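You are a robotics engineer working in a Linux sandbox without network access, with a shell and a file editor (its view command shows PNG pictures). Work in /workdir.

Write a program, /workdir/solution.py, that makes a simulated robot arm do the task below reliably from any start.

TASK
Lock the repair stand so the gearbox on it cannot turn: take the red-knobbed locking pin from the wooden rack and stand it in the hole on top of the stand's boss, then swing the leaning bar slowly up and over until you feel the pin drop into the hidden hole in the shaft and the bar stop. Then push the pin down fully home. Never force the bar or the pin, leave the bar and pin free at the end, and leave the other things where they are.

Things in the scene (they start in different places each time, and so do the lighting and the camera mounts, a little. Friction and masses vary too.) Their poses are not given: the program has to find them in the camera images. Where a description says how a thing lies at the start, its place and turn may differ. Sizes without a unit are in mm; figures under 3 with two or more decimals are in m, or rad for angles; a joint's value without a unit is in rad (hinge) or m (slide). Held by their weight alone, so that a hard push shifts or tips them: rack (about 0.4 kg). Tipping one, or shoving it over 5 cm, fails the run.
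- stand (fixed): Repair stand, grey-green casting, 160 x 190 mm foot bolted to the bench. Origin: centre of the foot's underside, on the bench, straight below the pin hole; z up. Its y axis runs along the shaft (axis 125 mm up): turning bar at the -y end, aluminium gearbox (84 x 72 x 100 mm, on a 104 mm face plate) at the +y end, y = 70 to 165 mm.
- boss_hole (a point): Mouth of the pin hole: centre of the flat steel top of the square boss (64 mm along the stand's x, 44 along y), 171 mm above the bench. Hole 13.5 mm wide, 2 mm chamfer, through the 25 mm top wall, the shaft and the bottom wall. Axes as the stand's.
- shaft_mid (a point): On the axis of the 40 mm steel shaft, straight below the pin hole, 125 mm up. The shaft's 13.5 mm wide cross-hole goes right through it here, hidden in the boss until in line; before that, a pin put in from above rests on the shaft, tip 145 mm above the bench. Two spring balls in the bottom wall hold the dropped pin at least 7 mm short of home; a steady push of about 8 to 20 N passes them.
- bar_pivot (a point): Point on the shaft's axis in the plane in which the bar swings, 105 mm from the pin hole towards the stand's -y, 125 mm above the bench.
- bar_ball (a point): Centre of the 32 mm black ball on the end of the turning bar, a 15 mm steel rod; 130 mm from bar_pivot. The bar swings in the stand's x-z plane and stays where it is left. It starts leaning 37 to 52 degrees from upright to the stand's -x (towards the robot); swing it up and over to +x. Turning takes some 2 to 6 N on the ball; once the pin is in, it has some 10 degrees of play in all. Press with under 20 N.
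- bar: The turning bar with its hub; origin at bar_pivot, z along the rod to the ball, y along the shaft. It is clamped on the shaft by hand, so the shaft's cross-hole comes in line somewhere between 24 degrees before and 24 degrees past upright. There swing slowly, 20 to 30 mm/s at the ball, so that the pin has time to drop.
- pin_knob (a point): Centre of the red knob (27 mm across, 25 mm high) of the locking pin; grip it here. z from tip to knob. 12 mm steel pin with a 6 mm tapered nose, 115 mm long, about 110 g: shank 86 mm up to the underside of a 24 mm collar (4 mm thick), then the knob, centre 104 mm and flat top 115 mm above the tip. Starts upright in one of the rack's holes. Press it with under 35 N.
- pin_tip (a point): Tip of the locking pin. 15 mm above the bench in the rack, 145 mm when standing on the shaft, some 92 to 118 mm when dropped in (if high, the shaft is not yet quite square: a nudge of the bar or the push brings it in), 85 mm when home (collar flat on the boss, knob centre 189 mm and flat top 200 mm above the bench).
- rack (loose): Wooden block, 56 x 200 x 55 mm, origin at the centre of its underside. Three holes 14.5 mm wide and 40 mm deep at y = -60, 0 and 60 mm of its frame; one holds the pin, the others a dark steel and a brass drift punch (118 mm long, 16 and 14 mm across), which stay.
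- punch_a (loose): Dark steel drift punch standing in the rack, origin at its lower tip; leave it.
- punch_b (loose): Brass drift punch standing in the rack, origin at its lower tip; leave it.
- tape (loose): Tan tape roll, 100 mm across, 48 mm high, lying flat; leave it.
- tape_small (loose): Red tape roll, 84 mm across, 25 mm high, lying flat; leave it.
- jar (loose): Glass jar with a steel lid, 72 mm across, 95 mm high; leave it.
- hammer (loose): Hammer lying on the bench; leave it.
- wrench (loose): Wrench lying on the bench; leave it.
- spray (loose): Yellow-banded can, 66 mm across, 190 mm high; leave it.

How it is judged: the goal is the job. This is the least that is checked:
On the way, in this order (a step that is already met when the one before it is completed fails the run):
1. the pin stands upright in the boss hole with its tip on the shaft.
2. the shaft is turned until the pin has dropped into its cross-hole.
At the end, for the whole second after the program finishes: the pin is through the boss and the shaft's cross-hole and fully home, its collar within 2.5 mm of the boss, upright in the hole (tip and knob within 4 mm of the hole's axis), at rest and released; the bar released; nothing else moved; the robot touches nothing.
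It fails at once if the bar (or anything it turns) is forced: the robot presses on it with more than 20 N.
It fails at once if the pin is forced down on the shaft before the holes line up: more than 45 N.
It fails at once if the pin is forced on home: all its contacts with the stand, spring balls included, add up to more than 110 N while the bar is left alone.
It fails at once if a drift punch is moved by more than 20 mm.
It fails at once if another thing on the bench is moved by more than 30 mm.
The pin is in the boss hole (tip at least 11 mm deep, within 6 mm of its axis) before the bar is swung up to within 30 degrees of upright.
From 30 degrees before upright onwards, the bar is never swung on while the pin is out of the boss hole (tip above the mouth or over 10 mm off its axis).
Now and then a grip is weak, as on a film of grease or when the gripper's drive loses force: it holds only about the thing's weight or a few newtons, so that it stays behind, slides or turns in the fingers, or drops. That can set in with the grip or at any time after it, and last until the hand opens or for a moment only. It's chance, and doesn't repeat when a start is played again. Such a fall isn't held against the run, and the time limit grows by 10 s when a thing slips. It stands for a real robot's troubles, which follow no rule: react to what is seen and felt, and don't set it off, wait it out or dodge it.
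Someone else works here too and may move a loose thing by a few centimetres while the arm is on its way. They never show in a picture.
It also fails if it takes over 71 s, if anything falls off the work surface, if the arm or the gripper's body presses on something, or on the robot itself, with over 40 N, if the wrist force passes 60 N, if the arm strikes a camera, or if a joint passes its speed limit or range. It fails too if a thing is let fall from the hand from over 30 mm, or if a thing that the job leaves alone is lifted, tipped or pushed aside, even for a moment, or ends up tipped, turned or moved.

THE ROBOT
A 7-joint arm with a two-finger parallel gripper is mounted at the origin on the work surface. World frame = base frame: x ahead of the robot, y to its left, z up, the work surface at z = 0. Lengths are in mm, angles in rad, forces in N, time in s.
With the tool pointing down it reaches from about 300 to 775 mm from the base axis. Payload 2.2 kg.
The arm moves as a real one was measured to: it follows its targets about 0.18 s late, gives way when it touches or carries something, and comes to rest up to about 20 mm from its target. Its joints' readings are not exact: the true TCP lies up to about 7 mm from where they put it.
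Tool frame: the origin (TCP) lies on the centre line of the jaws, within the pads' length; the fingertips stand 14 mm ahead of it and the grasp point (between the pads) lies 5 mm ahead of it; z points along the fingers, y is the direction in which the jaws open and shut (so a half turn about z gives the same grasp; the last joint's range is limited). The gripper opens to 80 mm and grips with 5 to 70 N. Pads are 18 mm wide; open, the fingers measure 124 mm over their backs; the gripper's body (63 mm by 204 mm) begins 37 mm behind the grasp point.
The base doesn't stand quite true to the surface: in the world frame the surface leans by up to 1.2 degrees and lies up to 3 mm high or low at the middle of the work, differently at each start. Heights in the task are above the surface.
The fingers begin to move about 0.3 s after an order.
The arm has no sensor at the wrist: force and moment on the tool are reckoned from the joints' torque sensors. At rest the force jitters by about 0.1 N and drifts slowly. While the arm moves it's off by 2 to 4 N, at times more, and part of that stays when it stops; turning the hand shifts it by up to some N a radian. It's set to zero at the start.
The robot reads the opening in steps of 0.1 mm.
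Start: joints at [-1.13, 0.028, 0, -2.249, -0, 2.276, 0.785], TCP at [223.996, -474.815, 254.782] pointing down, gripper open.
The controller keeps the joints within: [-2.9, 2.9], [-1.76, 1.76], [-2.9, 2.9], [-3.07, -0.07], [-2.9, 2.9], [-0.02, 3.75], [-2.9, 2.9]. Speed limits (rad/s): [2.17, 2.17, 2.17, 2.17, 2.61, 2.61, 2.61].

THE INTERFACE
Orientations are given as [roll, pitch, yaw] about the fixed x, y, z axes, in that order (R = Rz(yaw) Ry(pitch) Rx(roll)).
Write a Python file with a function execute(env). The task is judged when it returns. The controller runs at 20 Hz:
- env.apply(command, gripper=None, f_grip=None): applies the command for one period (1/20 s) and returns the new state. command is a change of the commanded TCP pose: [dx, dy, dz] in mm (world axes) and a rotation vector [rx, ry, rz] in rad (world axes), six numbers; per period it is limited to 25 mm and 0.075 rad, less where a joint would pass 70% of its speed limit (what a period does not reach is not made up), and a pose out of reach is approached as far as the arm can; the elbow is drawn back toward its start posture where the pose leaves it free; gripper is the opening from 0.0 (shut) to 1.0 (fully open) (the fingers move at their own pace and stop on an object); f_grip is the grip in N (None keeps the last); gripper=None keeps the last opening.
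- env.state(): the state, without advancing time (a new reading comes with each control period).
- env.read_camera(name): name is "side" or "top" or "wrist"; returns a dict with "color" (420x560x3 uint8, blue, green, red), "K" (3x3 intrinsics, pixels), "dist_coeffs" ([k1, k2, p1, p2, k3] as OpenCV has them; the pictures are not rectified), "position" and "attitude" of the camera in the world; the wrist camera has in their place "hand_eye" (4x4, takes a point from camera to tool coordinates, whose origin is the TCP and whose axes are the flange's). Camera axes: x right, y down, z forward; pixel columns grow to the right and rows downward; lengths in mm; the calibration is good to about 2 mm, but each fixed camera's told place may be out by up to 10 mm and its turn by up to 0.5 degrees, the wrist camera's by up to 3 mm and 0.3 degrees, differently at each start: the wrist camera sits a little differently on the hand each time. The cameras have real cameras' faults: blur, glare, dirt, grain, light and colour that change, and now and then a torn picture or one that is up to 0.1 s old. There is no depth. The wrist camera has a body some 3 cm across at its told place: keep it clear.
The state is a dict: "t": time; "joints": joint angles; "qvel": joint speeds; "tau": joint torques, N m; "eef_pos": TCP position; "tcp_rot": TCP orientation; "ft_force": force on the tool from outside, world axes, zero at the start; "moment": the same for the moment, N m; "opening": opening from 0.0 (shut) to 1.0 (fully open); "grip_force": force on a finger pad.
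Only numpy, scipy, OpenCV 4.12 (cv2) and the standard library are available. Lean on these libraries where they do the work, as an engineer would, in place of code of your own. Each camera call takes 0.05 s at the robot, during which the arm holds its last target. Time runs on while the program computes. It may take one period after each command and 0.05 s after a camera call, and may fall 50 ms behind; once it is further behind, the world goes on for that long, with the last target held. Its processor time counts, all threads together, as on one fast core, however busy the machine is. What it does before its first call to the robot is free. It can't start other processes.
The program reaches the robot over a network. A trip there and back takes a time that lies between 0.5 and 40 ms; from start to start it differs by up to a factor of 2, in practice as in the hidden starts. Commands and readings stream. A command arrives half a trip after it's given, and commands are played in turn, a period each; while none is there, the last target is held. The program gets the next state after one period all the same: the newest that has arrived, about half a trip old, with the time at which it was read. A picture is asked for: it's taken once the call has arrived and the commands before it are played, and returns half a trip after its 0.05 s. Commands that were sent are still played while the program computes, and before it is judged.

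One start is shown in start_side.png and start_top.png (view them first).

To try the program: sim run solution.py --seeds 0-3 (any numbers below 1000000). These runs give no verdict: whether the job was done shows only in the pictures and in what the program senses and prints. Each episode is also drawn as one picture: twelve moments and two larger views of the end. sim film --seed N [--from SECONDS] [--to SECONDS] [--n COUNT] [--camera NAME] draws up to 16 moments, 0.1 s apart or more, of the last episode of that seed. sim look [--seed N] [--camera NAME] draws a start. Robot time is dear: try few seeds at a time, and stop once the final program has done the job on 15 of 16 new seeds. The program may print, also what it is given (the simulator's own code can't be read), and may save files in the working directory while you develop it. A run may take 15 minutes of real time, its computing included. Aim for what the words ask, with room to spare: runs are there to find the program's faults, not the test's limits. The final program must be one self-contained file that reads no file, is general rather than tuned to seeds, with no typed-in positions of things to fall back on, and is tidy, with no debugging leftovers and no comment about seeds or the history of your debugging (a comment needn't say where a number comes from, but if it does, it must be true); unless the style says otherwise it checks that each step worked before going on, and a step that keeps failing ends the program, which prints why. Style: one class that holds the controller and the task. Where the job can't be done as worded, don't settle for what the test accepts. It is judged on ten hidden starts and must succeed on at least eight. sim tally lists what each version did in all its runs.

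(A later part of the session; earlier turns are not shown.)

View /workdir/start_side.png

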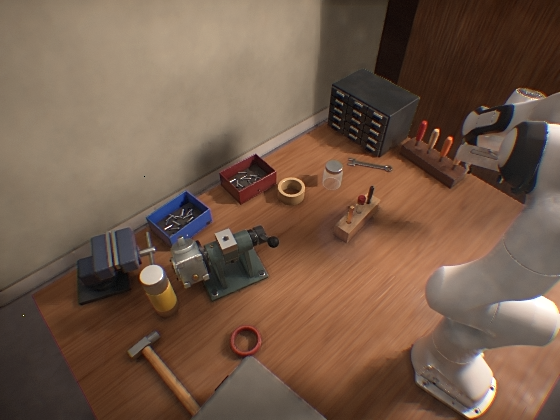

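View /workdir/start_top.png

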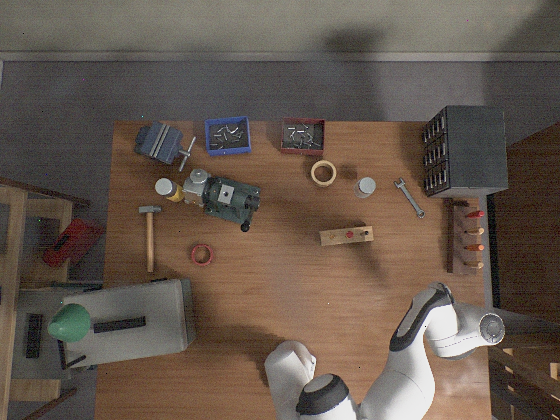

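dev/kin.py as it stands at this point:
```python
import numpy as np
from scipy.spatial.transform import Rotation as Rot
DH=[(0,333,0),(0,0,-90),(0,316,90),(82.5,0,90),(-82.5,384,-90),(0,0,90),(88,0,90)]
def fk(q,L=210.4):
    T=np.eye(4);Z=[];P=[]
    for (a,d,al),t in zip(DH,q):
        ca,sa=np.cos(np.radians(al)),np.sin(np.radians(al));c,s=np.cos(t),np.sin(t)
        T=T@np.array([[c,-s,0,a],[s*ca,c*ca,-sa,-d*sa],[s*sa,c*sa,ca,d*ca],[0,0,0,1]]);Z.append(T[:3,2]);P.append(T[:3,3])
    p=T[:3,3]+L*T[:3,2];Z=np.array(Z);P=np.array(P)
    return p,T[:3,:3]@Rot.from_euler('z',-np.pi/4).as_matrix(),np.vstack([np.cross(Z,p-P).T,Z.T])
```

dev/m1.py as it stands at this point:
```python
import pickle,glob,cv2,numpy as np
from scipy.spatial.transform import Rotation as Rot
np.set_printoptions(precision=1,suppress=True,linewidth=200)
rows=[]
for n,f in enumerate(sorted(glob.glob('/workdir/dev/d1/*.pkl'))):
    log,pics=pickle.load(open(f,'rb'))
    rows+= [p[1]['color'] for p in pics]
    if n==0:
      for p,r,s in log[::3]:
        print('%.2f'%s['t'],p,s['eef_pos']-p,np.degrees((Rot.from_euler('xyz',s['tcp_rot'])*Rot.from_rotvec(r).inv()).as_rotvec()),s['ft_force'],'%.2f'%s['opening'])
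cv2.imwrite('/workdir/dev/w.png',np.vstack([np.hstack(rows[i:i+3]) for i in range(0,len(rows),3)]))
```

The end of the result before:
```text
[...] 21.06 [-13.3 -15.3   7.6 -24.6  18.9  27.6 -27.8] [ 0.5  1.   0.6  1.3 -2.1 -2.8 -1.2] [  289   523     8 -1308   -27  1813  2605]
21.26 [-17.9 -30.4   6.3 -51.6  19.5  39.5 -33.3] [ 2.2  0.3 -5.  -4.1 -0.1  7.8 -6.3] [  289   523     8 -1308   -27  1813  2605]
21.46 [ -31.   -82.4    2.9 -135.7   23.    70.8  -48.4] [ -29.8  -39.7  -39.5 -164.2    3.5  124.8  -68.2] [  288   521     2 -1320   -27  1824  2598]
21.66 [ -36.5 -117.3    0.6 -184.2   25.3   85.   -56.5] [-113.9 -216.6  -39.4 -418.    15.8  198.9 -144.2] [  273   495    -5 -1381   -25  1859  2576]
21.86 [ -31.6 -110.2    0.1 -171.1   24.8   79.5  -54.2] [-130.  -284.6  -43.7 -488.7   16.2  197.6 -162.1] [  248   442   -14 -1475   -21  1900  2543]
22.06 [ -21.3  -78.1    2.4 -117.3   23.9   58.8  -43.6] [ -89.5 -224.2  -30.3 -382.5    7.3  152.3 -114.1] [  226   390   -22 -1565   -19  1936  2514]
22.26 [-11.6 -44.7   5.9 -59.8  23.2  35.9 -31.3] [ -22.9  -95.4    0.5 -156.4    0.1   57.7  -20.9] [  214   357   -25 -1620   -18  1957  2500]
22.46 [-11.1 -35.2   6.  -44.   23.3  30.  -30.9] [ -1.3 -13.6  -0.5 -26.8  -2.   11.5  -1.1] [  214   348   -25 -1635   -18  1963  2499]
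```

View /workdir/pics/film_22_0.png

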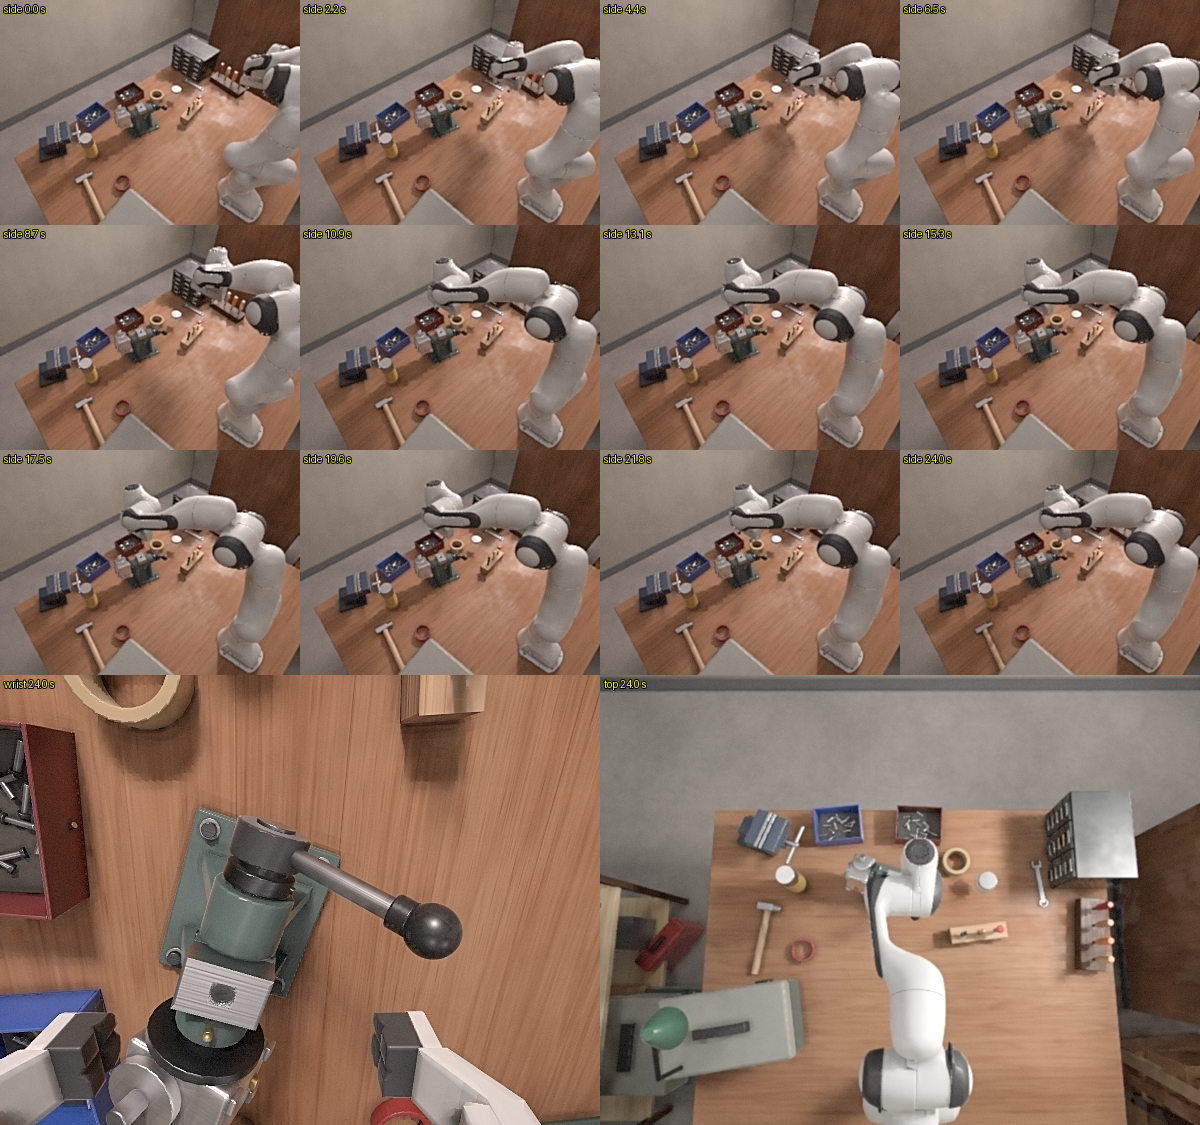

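```bash
cd /workdir/dev; sed -i 's/L=210.4/L=205.6/' kin.py; cat > fit.py <<'E'
import pickle,glob,cv2,numpy as np
from kin import *
from scipy.optimize import least_squares
np.set_printoptions(precision=3,suppress=True,linewidth=200)
Q0=np.array([-1.13, 0.028, 0, -2.249, -0, 2.276, 0.785])
data=[]
for n,f in enumerate(sorted(glob.glob('/workdir/dev/d1/*.pkl'))):
    log,pics=pickle.load(open(f,'rb'))
    q=np.array([s['joints'] for _,_,s in log]);v=np.array([s['qvel'] for _,_,s in log]);t=np.array([s['t'] for _,_,s in log])
    a=np.gradient(v,t,axis=0)
    Js=np.array([fk(x)[2] for x in q]);Js[:,:3]/=1000
    data.append((log,q,v,a,Js))
def qds(log,q0,g):
    qd=q0.copy();out=[]
    for p,r,s in log:
        for it in range(2):
            P,R,J=fk(qd);e=np.r_[p-P,(Rot.from_rotvec(r)*Rot.from_matrix(R).inv()).as_rotvec()]
            Jp=np.linalg.pinv(J);qd=qd+Jp@e
            if it==0: qd=qd+g*(np.eye(7)-Jp@J)@(Q0-qd)
        out.append(qd)
    return np.array(out)
for g in (0.02,0.03,0.04,0.05,0.06):
    print(g,[np.std(qds(l,q[0],g)[:,2]-q[:,2]) for l,q,*_ in data])
Kq=np.array([40,30,50,25,35,25,10.]);Dq=np.array([4,6,5,5,3,2,1.])
for g in (0.03,0.04,0.05):
  QD=[qds(l,q[0],g) for l,q,*_ in data]
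  def res(x,full=False):
    kx,kr,dx,dr,dl,m,sd=x[:7];out=[];T=[]
    for k,(l,q,v,a,J) in enumerate(data):
        e=QD[k]-q-dl*np.vstack([np.zeros(7),np.diff(QD[k],axis=0)])/0.05
        W=np.r_[[kx]*3,[kr]*3]*np.einsum('nij,nj->ni',J,e)-np.r_[[dx]*3,[dr]*3]*np.einsum('nij,nj->ni',J,v)-np.r_[[m]*3,[0]*3]*np.einsum('nij,nj->ni',J,a)
        tau=np.einsum('nij,ni->nj',J,W)+Kq*e-sd*Dq*v
        mv=abs(v)>0.012;T.append(tau)
        for j in range(7):
            A=np.c_[np.sign(v[mv[:,j],j]),np.ones(mv[:,j].sum())];c=np.linalg.lstsq(A,tau[mv[:,j],j],rcond=None)[0]
            out.append(tau[mv[:,j],j]-A@c)
            if full: print(k,j+1,c,out[-1].std().round(3),(np.sign(v[mv[:,j],j])>0).mean().round(2),np.percentile(tau[~mv[:,j],j],[1,99]))
    return np.concatenate(out)
  r=least_squares(res,[400,15,37,2,0.05,4,1],x_scale=[400,15,37,2,0.05,4,1],loss='soft_l1',f_scale=0.2);print(g,r.x,r.cost)
  if g==0.05: res(r.x,True)
x=[400,15,37,2,0.05,4,1]
r=least_squares(lambda y:res([400,15,37,2,*y]),[.05,4,1]);print(r.x);res([400,15,37,2,*r.x],True)
E
python3 fit.py
```

```text
0.02 [np.float64(0.11435113317016941), np.float64(0.09129007060127409)]
0.03 [np.float64(0.11640594695787734), np.float64(0.09405240601116722)]
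0.04 [np.float64(0.11843187057375419), np.float64(0.0968414740197391)]
0.05 [np.float64(0.12008139419404834), np.float64(0.09915528272275434)]
0.06 [np.float64(0.12139788085129317), np.float64(0.10103287550594271)]
0.03 [ 66.847 -16.646  -0.2    -2.284   0.108   0.585   0.908] 696.8921479275301
0.04 [ 55.743 -16.262  -1.999  -2.241   0.109   0.354   0.904] 704.9589916078141
0.05 [ 62.343 -18.275  -1.92   -2.307   0.113   0.043   0.894] 713.620558546501
0 1 [  4.611 -10.204] 3.45 0.94 [-15.875  -0.057]
0 2 [ 0.455 -0.057] 0.22 0.59 [-0.678  0.608]
0 3 [-1.281  8.729] 5.469 0.23 [-0.007 19.98 ]
0 4 [ 0.753 -0.029] 0.272 0.58 [-1.187  0.998]
0 5 [-0.267 -1.979] 1.049 0.26 [-3.426  0.203]
0 6 [ 0.311 -0.051] 0.106 0.46 [-0.406  0.441]
0 7 [-0.193  0.274] 0.206 0.83 [-0.17   0.641]
1 1 [ 3.85  -6.546] 2.249 0.93 [-12.268  -0.085]
1 2 [ 0.406 -0.235] 0.295 0.53 [-0.883  0.399]
1 3 [-0.38  5.77] 4.071 0.23 [ 0.045 16.287]
1 4 [ 0.934 -0.164] 0.22 0.61 [-1.399  1.114]
1 5 [-0.45  -1.962] 0.731 0.65 [-3.995 -0.003]
1 6 [ 0.38  -0.081] 0.126 0.42 [-0.49   0.441]
1 7 [-0.221  0.292] 0.152 0.76 [-0.179  0.652]
[0.078 3.567 1.087]
0 1 [  4.704 -10.55 ] 3.356 0.94 [-15.628   0.143]
0 2 [0.559 0.035] 1.013 0.59 [-2.118  2.86 ]
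0 3 [-1.406  8.491] 5.661 0.23 [ 0.161 20.538]
0 4 [ 1.421 -0.271] 0.66 0.58 [-2.566  1.929]
0 5 [ 0.428 -1.633] 1.14 0.26 [-3.002  1.023]
0 6 [ 0.562 -0.187] 0.3 0.46 [-1.168  0.879]
0 7 [0.244 0.319] 0.197 0.83 [-0.014  1.105]
1 1 [ 4.435 -7.259] 2.175 0.93 [-12.335   0.117]
1 2 [ 0.443 -0.641] 0.919 0.53 [-2.697  1.961]
1 3 [-0.832  5.487] 4.175 0.23 [-0.083 16.692]
1 4 [ 1.556 -0.071] 0.473 0.61 [-2.254  1.966]
1 5 [ 0.027 -1.869] 0.743 0.65 [-3.43   0.515]
1 6 [ 0.366 -0.07 ] 0.279 0.42 [-0.996  0.803]
1 7 [0.164 0.369] 0.112 0.76 [-0.202  0.629]
```

```bash
cd /workdir/dev; python3 - <<'E'
s=open('fit.py').read()
s=s.replace("g*(np.eye(7)-Jp@J)@(Q0-qd)","g*(np.eye(7)-Jp@J)@((Q0-qd)*np.eye(7)[2])").replace("(0.02,0.03,0.04,0.05,0.06)","(0.04,0.06,0.08,0.1,0.12,0.15,0.2)").replace("(0.03,0.04,0.05)","(0.08,0.1,0.12)").replace("g==0.05","g==0.1")
s=s[:s.index("x=[400,15")]
open('fit.py','w').write(s)
E
python3 fit.py
```

```text
0.04 [np.float64(0.015996752248101914), np.float64(0.014030221173849392)]
0.06 [np.float64(0.02685335513508256), np.float64(0.02518670186197651)]
0.08 [np.float64(0.034807666926538895), np.float64(0.03361553775092934)]
0.1 [np.float64(0.04042671568248912), np.float64(0.03956485324564851)]
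0.12 [np.float64(0.044501193584918546), np.float64(0.04388645040159327)]
0.15 [np.float64(0.04878171624936105), np.float64(0.048447444096349934)]
0.2 [np.float64(0.053157956919102814), np.float64(0.05315160968910936)]
0.08 [126.252   1.122  -2.315   0.507   0.126   0.265   0.926] 147.25137843599376
0.1 [124.235   0.244  -2.65    0.381   0.128   0.083   0.921] 195.53751051173688
0 1 [1.814 0.835] 0.92 0.94 [-0.91   1.767]
0 2 [ 0.57 -0.7 ] 0.214 0.59 [-1.477  0.086]
0 3 [ 1.339 -2.123] 1.557 0.23 [-4.92   0.954]
0 4 [0.744 0.143] 0.164 0.58 [-0.809  1.061]
0 5 [0.305 0.554] 0.307 0.26 [-0.078  1.692]
0 6 [0.387 0.032] 0.096 0.46 [-0.478  0.628]
0 7 [ 0.139 -0.165] 0.061 0.83 [-0.323  0.07 ]
1 1 [1.496 0.619] 0.853 0.93 [-0.6    1.441]
1 2 [ 0.561 -0.797] 0.283 0.53 [-1.605  0.082]
1 3 [ 1.481 -1.644] 1.614 0.23 [-4.341  0.54 ]
1 4 [0.831 0.011] 0.183 0.61 [-1.07   1.137]
1 5 [0.754 1.328] 0.601 0.65 [-0.146  2.629]
1 6 [0.402 0.058] 0.119 0.42 [-0.582  0.691]
1 7 [ 0.113 -0.194] 0.073 0.76 [-0.497  0.044]
0.12 [127.99   -0.089  -2.366   0.269   0.129  -0.041   0.92 ] 233.06836685725344
```

```bash
cd /workdir/dev; sed -i 's/(0.04,0.06,0.08,0.1,0.12,0.15,0.2)/(0.015,0.02,0.025,0.03,0.035)/; s/(0.08,0.1,0.12)/(0.02,0.025,0.03)/; s/g==0.1/g==0.025/' fit.py; python3 fit.py
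```

```text
0.015 [np.float64(0.027935557734496602), np.float64(0.03523993526397808)]
0.02 [np.float64(0.01799761256334031), np.float64(0.023087418603574068)]
0.025 [np.float64(0.01301392473790898), np.float64(0.015706925213004454)]
0.03 [np.float64(0.011874247250786311), np.float64(0.012105822786814109)]
0.035 [np.float64(0.013374446285537146), np.float64(0.011984139139551207)]
0.02 [174.511   7.053   8.641  -0.089   0.117   1.591   0.831] 158.11800195589493
0.025 [150.38    6.675   6.627  -0.019   0.118   1.285   0.821] 93.5969829829682
0 1 [-0.054 -0.948] 0.361 0.94 [-1.396 -0.041]
0 2 [ 0.6   -0.713] 0.221 0.59 [-1.621  0.06 ]
0 3 [-0.147  1.176] 0.63 0.23 [-0.1    2.315]
0 4 [0.736 0.214] 0.243 0.58 [-0.731  1.184]
0 5 [0.746 0.098] 0.159 0.26 [-0.818  0.985]
0 6 [0.517 0.045] 0.092 0.46 [-0.513  0.745]
0 7 [ 0.356 -0.054] 0.076 0.83 [-0.436  0.356]
1 1 [-0.014 -0.949] 0.444 0.93 [-1.676 -0.145]
1 2 [ 0.651 -0.777] 0.242 0.53 [-1.795  0.074]
1 3 [-0.399  1.354] 0.945 0.23 [-0.074  2.451]
1 4 [0.848 0.094] 0.243 0.61 [-0.921  1.206]
1 5 [ 0.263 -0.428] 0.318 0.65 [-1.087  0.878]
1 6 [0.552 0.055] 0.114 0.42 [-0.624  0.803]
1 7 [ 0.338 -0.032] 0.09 0.76 [-0.413  0.364]
0.03 [126.444   3.75    4.706  -0.045   0.119   0.975   0.818] 51.03170779572446
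```

```bash
cd /workdir/dev; which gcc cc clang; cat > armsim.py <<'E'
import numpy as np
from kin import DH,fk,Rot
MS=[4.97,0.647,3.23,3.59,1.226,1.667,0.735+0.8]
CM=np.array([[0.004,0.002,-0.048],[-0.003,-0.029,0.003],[0.028,0.039,-0.067],[-0.053,0.104,0.027],[-0.012,0.041,-0.038],[0.06,-0.014,-0.01],[0,0,0.11]])
IN=[0.03,0.02,0.03,0.025,0.025,0.004,0.008]
def mass(q):
    T=np.eye(4);Z=[];P=[];M=np.zeros((7,7))
    for i,((a,d,al),t) in enumerate(zip(DH,q)):
        a/=1e3;d/=1e3
        ca,sa=np.cos(np.radians(al)),np.sin(np.radians(al));c,s=np.cos(t),np.sin(t)
        T=T@np.array([[c,-s,0,a],[s*ca,c*ca,-sa,-d*sa],[s*sa,c*sa,ca,d*ca],[0,0,0,1]]);Z.append(T[:3,2]);P.append(T[:3,3])
        c=T[:3,:3]@CM[i]+T[:3,3];Jv=np.cross(Z,c-np.array(P));Jw=np.array(Z)
        M[:i+1,:i+1]+=MS[i]*Jv@Jv.T+IN[i]*Jw@Jw.T
    return M
E
cat > fit2.py <<'E'
import pickle,glob,numpy as np
from armsim import *
np.set_printoptions(precision=3,suppress=True,linewidth=200)
Q0=np.array([-1.13, 0.028, 0, -2.249, -0, 2.276, 0.785])
Kq=np.array([40,30,50,25,35,25,10.]);Dq=np.array([4,6,5,5,3,2,1.])
D=[]
for f in sorted(glob.glob('/workdir/dev/d1/*.pkl')):
    log,_=pickle.load(open(f,'rb'))
    q=np.array([s['joints'] for _,_,s in log]);t=np.array([s['t'] for _,_,s in log])
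    J=np.array([fk(x)[2] for x in q]);J[:,:3]/=1000
    QD=[];NV=[]
    for (p,r,s),x in zip(log,q):
        qd=x.copy()
        for it in range(4):
            P,R,Jx=fk(qd);qd=qd+np.linalg.pinv(Jx)@np.r_[p-P,(Rot.from_rotvec(r)*Rot.from_matrix(R).inv()).as_rotvec()]
        n=np.linalg.svd(Jx)[2][-1];n*=np.sign(n[2]);QD.append(qd);NV.append(n)
    D.append((t,q,J,np.array([mass(x) for x in q]),np.array(QD),np.array(NV)))
# planar joints 2,4,6 only; batch over parameter vectors
ix=[1,3,5]
def simulate(X,k):
    t,q,J,M,QD,NV=D[k];B=len(X)
    kx,kr,dx,dr,sd,dl,arm=X[:,:7].T;F=X[:,7+6*k:10+6*k];b=X[:,10+6*k:13+6*k]
    x=np.tile(q[0,ix],(B,1));v=np.zeros((B,3));out=[x.copy()];fr=np.zeros((B,3))
    tq=np.ravel(np.c_[t-0.05,t-1e-4]);qq=np.c_[np.vstack([QD[:1],QD[:-1]]),QD].reshape(-1,7)[:,ix]
    for i in range(1,len(t)):
        Ji=J[i][:,ix];A=Ji[:3].T@Ji[:3];C=Ji[3:].T@Ji[3:]
        K=np.diag(Kq[ix])+kx[:,None,None]*A+kr[:,None,None]*C
        Dm=sd[:,None,None]*np.diag(Dq[ix])+dx[:,None,None]*A+dr[:,None,None]*C
        n=max(1,int(round((t[i]-t[i-1])/0.0125)));h=(t[i]-t[i-1])/n
        Mi=M[i][np.ix_(ix,ix)]+arm[:,None,None]*np.eye(3);W=np.linalg.inv(Mi+h*Dm+h*h*K*.5)
        for j in range(n):
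            tt=t[i-1]+(j+.5)*h-dl
            qd=np.stack([np.interp(tt,tq,qq[:,c]) for c in range(3)],1)
            v=np.einsum('bij,bj->bi',W,np.einsum('bij,bj->bi',Mi,v)+h*(np.einsum('bij,bj->bi',K,qd-x)-b+fr))
            for it in range(5):
                for c in range(3):
                    nf=np.clip(fr[:,c]-v[:,c]/(h*W[:,c,c]),-F[:,c],F[:,c]);v=v+h*W[:,:,c]*(nf-fr[:,c])[:,None];fr[:,c]=nf
            x=x+h*v
        out.append(x)
    return (np.array(out).transpose(1,0,2)-q[:,ix]).reshape(B,-1)*1e3
x=np.array([400,15,37,2,1,0.03,0.1]+[.8,1,.6,-1,0,0]*2);sc=np.array([400,15,37,2,1,0.05,0.2]+[1]*12)
R=lambda X:np.hstack([simulate(X,k) for k in range(2)])
for it in range(15):
    r=R(np.vstack([x,x+np.diag(sc*.01)]));Jm=(r[1:]-r[0]).T/.01
    c=[x-sc*np.linalg.solve(Jm.T@Jm+l*np.eye(len(x)),Jm.T@r[0]) for l in (1,10,100,1e3,1e4,1e5)]
    e=(R(np.array(c))**2).mean(1)**.5;x=c[np.nanargmin(e)];print(np.nanmin(e).round(2),x)
E
python3 fit2.py
```

```text
2.44 [334.355  26.308  32.829   1.375   1.018   0.078  -0.012   1.159   0.916   0.598  -1.262   0.536   0.13    1.001   1.101   0.595  -1.431   0.492   0.19 ]
2.35 [293.5    24.28   24.396   2.333   0.953   0.085  -0.037   1.119   0.9     0.563  -1.177   0.473   0.118   0.989   1.087   0.549  -1.305   0.441   0.192]
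2.32 [295.633  24.216  24.543   2.333   0.95    0.085  -0.036   1.125   0.901   0.565  -1.177   0.474   0.118   0.981   1.097   0.582  -1.306   0.437   0.198]
2.32 [295.726  24.203  24.667   2.333   0.952   0.085  -0.036   1.126   0.9     0.566  -1.178   0.474   0.118   0.979   1.093   0.562  -1.305   0.437   0.197]
2.31 [296.571  24.15   24.762   2.333   0.948   0.085  -0.036   1.128   0.9     0.566  -1.179   0.475   0.117   0.974   1.103   0.58   -1.306   0.435   0.2  ]
2.32 [296.371  24.138  24.831   2.334   0.95    0.085  -0.036   1.128   0.899   0.566  -1.179   0.475   0.118   0.971   1.097   0.56   -1.305   0.436   0.197]
2.31 [297.138  24.084  24.893   2.334   0.947   0.085  -0.036   1.129   0.9     0.566  -1.18    0.476   0.117   0.969   1.106   0.579  -1.305   0.434   0.2  ]
2.32 [296.818  24.072  24.935   2.334   0.949   0.086  -0.036   1.129   0.899   0.566  -1.181   0.476   0.117   0.968   1.1     0.559  -1.305   0.436   0.197]
2.31 [297.549  24.018  24.981   2.335   0.946   0.086  -0.036   1.13    0.9     0.566  -1.181   0.476   0.117   0.966   1.108   0.578  -1.305   0.434   0.199]
2.32 [297.174  24.005  25.009   2.335   0.949   0.086  -0.036   1.13    0.899   0.565  -1.182   0.476   0.117   0.966   1.101   0.558  -1.304   0.435   0.196]
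2.31 [297.873  23.951  25.044   2.335   0.946   0.086  -0.036   1.131   0.9     0.565  -1.182   0.477   0.117   0.965   1.109   0.577  -1.305   0.433   0.199]
2.32 [297.448  23.939  25.063   2.336   0.948   0.086  -0.036   1.13    0.899   0.565  -1.183   0.477   0.117   0.965   1.102   0.557  -1.304   0.435   0.196]
2.31 [298.135  23.885  25.092   2.336   0.945   0.086  -0.035   1.131   0.9     0.565  -1.183   0.477   0.117   0.965   1.11    0.576  -1.305   0.433   0.198]
2.32 [297.662  23.873  25.105   2.337   0.948   0.086  -0.036   1.13    0.899   0.565  -1.184   0.478   0.117   0.965   1.103   0.557  -1.304   0.434   0.195]
2.31 [298.339  23.819  25.129   2.337   0.945   0.086  -0.035   1.131   0.9     0.565  -1.184   0.478   0.117   0.964   1.11    0.576  -1.305   0.432   0.198]
which: no gcc in (/usr/local/sbin:/usr/local/bin:/usr/sbin:/usr/bin:/sbin:/bin)
which: no cc in (/usr/local/sbin:/usr/local/bin:/usr/sbin:/usr/bin:/sbin:/bin)
which: no clang in (/usr/local/sbin:/usr/local/bin:/usr/sbin:/usr/bin:/sbin:/bin)
```

```bash
cd /workdir/dev; cat > tune.py <<'E'
import numpy as np,itertools,sys
from armsim import *
from multiprocessing import Pool
np.set_printoptions(precision=2,suppress=True,linewidth=200)
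Q0=np.array([-1.13, 0.028, 0, -2.249, -0, 2.276, 0.785])
Kq=np.array([40,30,50,25,35,25,10.]);Dq=np.array([4,6,5,5,3,2,1.])
F0=np.array([.8,1.0,.8,1.0,.7,.57,.4])
class Sim:
    def __init__(s,seed):
        r=np.random.default_rng(seed);s.q=Q0.copy();s.qd=Q0.copy();s.v=np.zeros(7);s.fr=np.zeros(7);s.buf=[Q0.copy()]*6
        s.F=F0*r.uniform(.7,1.3,7);s.b=np.array([0,-1.2,0,.45,0,.15,0])+r.normal(0,.1,7);s.Kx=np.r_[[r.uniform(280,420)]*3,[r.uniform(15,24)]*3]
        s.p,s.R,_=fk(s.q)
    def apply(s,c):
        s.p=s.p+c[:3];s.R=Rot.from_rotvec(c[3:]).as_matrix()@s.R
        for it in range(2):
            P,R,J=fk(s.qd);Jp=np.linalg.pinv(J);s.qd=s.qd+Jp@np.r_[s.p-P,Rot.from_matrix(s.R@R.T).as_rotvec()]
            if it==0:s.qd=s.qd-0.033*(np.eye(7)-Jp@J)[:,2]*s.qd[2]
        J=fk(s.q)[2];J[:3]/=1e3;M=mass(s.q)+.02*np.eye(7);h=.0125
        K=np.diag(Kq)+J.T@(s.Kx[:,None]*J);D=np.diag(Dq)*.95+J.T@(np.r_[[28]*3,[2.2]*3][:,None]*J);W=np.linalg.inv(M+h*D+h*h*K/2)
        for j in range(4):
            s.buf.append(s.qd);qd=s.buf.pop(0)
            v=W@(M@s.v+h*(K@(qd-s.q)-s.b+s.fr))
            for it in range(6):
                for c in range(7):
                    nf=min(max(s.fr[c]-v[c]/(h*W[c,c]),-s.F[c]),s.F[c]);v=v+h*W[:,c]*(nf-s.fr[c]);s.fr[c]=nf
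            s.v=v;s.q=s.q+h*v
        return s.q,s.v
def run(a):
    seed,(kp,ki,al,dl,fs,lead)=a
    S=Sim(seed);cp,cR,_=fk(Q0);C=dict(p=cp,R=Rot.from_matrix(cR));ref=dict(C);st=np.zeros(7);I=np.zeros(6);X=dict(q=Q0,v=Q0*0,mp=C['p'],mR=C['R'])
    def step(p,R):
        nonlocal st,I
        P,Rm,J=fk(X['q']);J[:3]/=1e3;Jp=np.linalg.pinv(J)
        dref=np.r_[(p-ref['p'])/1e3,(R*ref['R'].inv()).as_rotvec()];ref.update(p=p,R=R)
        m=np.r_[(p-X['mp'])/1e3,(R*X['mR'].inv()).as_rotvec()]
        e=np.r_[(X['mp']-P)/1e3,(X['mR']*Rot.from_matrix(Rm).inv()).as_rotvec()]
        X['mp']=X['mp']+m[:3]*1e3*lead;X['mR']=Rot.from_rotvec(m[3:]*lead)*X['mR']
        K=np.diag(Kq)+J.T@(np.r_[[350]*3,[20]*3][:,None]*J)
        st=np.clip(st+Jp@(dref+al*e)/dl,-1,1)
        I=I+ki*np.clip(e,-np.r_[[.004]*3,[.015]*3],np.r_[[.004]*3,[.015]*3])
        o=J@np.linalg.solve(K,fs*F0*st)+I+kp*e
        np_,nR=p+o[:3]*1e3,Rot.from_rotvec(o[3:])*R
        X['q'],X['v']=S.apply(np.r_[np_-C['p'],(nR*C['R'].inv()).as_rotvec()]);C.update(p=np_,R=nR)
        P,Rm,_=fk(X['q']);return np.r_[P-p,np.degrees((Rot.from_matrix(Rm)*R.inv()).as_rotvec())]
    def go(p,R,T):
        p0,R0=ref['p'],ref['R'];w=(R*R0.inv()).as_rotvec();n=int(T*20);E=[]
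        for i in range(1,n+1):
            u=i/n;u=u*u*(3-2*u);E.append(step(p0+(p-p0)*u,Rot.from_rotvec(w*u)*R0))
        return np.array(E)
    R=Rot.from_euler('xyz',[np.pi,0,-1.5]);r=np.random.default_rng(seed+99)
    k=np.array([r.uniform(350,630),r.uniform(-450,-180),124]);b=np.array([r.uniform(540,690),r.uniform(0,250),171])
    out=[];N=lambda E:np.linalg.norm(E[...,:3],axis=-1);L=lambda E:np.linalg.norm(E[:,:2],axis=1).max()
    hold=lambda T:go(ref['p'],R,T)
    go(k+[0,0,90],R,2);hold(.5);k=k+r.normal(0,7,3)
    go(k+[0,0,40],R,.8);out.append(N(hold(.6)[-1]));out.append(L(go(k,R,1)));E=hold(1.5);out.append(N(E[10:]).max());out.append(L(go(k+[0,0,50],R,1)))
    go(k+[0,0,220],R,1);go(b+[0,0,160],R,2);hold(.5);b=b+r.normal(0,5,3);go(b+[0,0,125],R,.8);E=hold(1.5);out.append(N(E[12:]).max());out.append(abs(E[12:,3:]).max())
    out.append(L(go(b+[0,0,85],R,1.5)))
    return out
if __name__=='__main__':
    P=eval(sys.argv[1])
    with Pool(4) as pool:
        for p in P:
            r=np.array(pool.map(run,[(s,p) for s in range(8)]));print(p,r.mean(0),r.max(0),r.mean().round(2),flush=True)
E
export OMP_NUM_THREADS=1; time python3 tune.py "[(0,0,0,1,0,.25),(0,.1,0,1,0,.25),(.7,.2,0,1,0,.25),(1.5,.3,0,1,0,.25)]+[(kp,ki,al,dl,fs,.25) for kp in (.5,1.2) for ki in (.1,.2) for al,dl in ((.1,.002),(.3,.002),(.3,.005)) for fs in (.6,.85)]"
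```

```text
(0, 0, 0, 1, 0, 0.25) [3.63 2.62 2.54 3.29 3.32 0.8  2.  ] [4.85 4.86 3.98 4.37 5.3  0.98 2.77] 2.6
(0, 0.1, 0, 1, 0, 0.25) [3.47 3.28 2.23 3.89 2.84 0.24 3.33] [5.17 4.09 4.45 5.15 3.94 0.36 6.39] 2.75
(0.7, 0.2, 0, 1, 0, 0.25) [1.69 2.87 1.18 2.85 1.86 0.27 2.54] [2.31 3.64 1.61 3.78 2.58 0.36 3.27] 1.89
(1.5, 0.3, 0, 1, 0, 0.25) [  49.62  139.37  599.59  974.14 1268.26  164.31 1265.09] [ 125.5   258.77 1465.02 1318.72 1440.95  172.86 1440.48] 637.2
(0.5, 0.1, 0.1, 0.002, 0.6, 0.25) [1.14 1.38 1.1  1.47 1.16 0.17 1.24] [2.39 2.13 1.45 2.29 1.88 0.3  1.89] 1.1
(0.5, 0.1, 0.1, 0.002, 0.85, 0.25) [1.85 1.41 0.9  1.38 1.65 0.22 1.34] [2.4  1.82 1.3  2.08 2.32 0.33 2.33] 1.25
(0.5, 0.1, 0.3, 0.002, 0.6, 0.25) [1.51 1.89 1.61 1.58 2.65 0.34 2.5 ] [2.59 2.49 2.15 1.88 3.85 0.6  4.55] 1.73
(0.5, 0.1, 0.3, 0.002, 0.85, 0.25) [1.96 2.83 2.51 2.15 3.95 0.42 4.11] [3.49 4.64 4.01 3.18 6.96 0.69 6.58] 2.56
(0.5, 0.1, 0.3, 0.005, 0.6, 0.25) [1.2  1.28 1.18 1.51 1.43 0.22 1.43] [2.71 2.39 1.66 2.15 2.15 0.37 1.89] 1.18
(0.5, 0.1, 0.3, 0.005, 0.85, 0.25) [1.69 1.16 1.06 1.3  1.78 0.27 1.36] [2.03 1.57 1.53 1.71 3.03 0.47 1.75] 1.23
(0.5, 0.2, 0.1, 0.002, 0.6, 0.25) [1.86 1.59 1.24 1.38 2.16 0.26 2.03] [2.58 1.99 1.73 2.13 2.84 0.39 2.83] 1.5
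(0.5, 0.2, 0.1, 0.002, 0.85, 0.25) [2.82 2.09 1.81 1.53 2.46 0.25 2.05] [3.61 2.71 2.67 2.46 3.81 0.4  3.39] 1.86
(0.5, 0.2, 0.3, 0.002, 0.6, 0.25) [2.35 3.39 2.18 1.68 4.49 0.47 4.91] [3.87 5.49 3.43 2.68 6.17 0.72 6.82] 2.78
(0.5, 0.2, 0.3, 0.002, 0.85, 0.25) [2.56 3.96 3.38 2.84 6.03 0.47 5.91] [4.57 6.52 5.24 4.48 7.84 0.82 8.01] 3.59
(0.5, 0.2, 0.3, 0.005, 0.6, 0.25) [1.51 1.59 1.55 1.2  2.16 0.28 2.12] [2.46 2.34 2.28 1.64 3.45 0.45 2.75] 1.49
(0.5, 0.2, 0.3, 0.005, 0.85, 0.25) [2.46 2.15 2.05 1.33 2.67 0.34 2.58] [3.37 3.35 3.04 2.15 3.85 0.46 4.55] 1.94
(1.2, 0.1, 0.1, 0.002, 0.6, 0.25) [1.52 3.1  1.74 1.27 4.87 0.56 4.42] [4.26 5.6  3.42 1.8  9.12 0.9  9.06] 2.5
(1.2, 0.1, 0.1, 0.002, 0.85, 0.25) [2.2  3.53 1.73 1.43 5.43 0.55 4.53] [ 5.04  6.69  3.21  2.19 10.75  1.01  9.1 ] 2.77
(1.2, 0.1, 0.3, 0.002, 0.6, 0.25) [2.49 5.04 3.66 2.77 6.93 0.52 4.83] [ 9.06 11.31  9.51  7.93 10.9   0.78  8.95] 3.75
(1.2, 0.1, 0.3, 0.002, 0.85, 0.25) [ 3.68 10.03 13.45 15.8  40.83  1.98 51.72] [ 13.07  21.52  37.57  49.14 163.37   7.73 213.48] 19.64
(1.2, 0.1, 0.3, 0.005, 0.6, 0.25) [1.95 3.03 1.81 1.29 5.59 0.6  4.78] [ 5.93  7.25  4.58  2.22 10.79  1.04 10.13] 2.72
(1.2, 0.1, 0.3, 0.005, 0.85, 0.25) [ 2.53  4.72  3.67  4.05 14.09  0.86 17.29] [  7.1    9.89  14.07  19.81  72.33   3.23 104.47] 6.74
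(1.2, 0.2, 0.1, 0.002, 0.6, 0.25) [ 4.69  6.38  6.79  6.75 21.15  1.28 25.65] [ 15.84  20.58  33.8   43.13 118.7    5.14 162.25] 10.39
(1.2, 0.2, 0.1, 0.002, 0.85, 0.25) [ 6.11  9.66 12.61 15.63 43.8   2.38 49.33] [ 24.16  39.36  70.19  96.69 279.68  12.91 324.17] 19.93
(1.2, 0.2, 0.3, 0.002, 0.6, 0.25) [ 7.14 12.16 15.21 17.11 37.4   1.81 45.18] [ 15.77  28.29  46.62  60.87 170.86   7.53 220.92] 19.43
(1.2, 0.2, 0.3, 0.002, 0.85, 0.25) [ 11.36  23.71  36.94  47.35 111.19   5.46 136.98] [ 19.65  45.83  77.13 108.98 290.8   13.17 325.66] 53.28
(1.2, 0.2, 0.3, 0.005, 0.6, 0.25) [ 5.55  7.97  9.06  9.48 26.31  1.48 31.87] [ 17.5   25.63  42.22  50.09 162.44   7.13 212.27] 13.1
(1.2, 0.2, 0.3, 0.005, 0.85, 0.25) [  9.15  15.9   24.67  31.55  89.46   4.32 113.49] [ 23.21  40.2   74.91 101.45 286.44  13.27 342.57] 41.22

real	0m32.197s
user	2m4.510s
sys	0m0.138s
```

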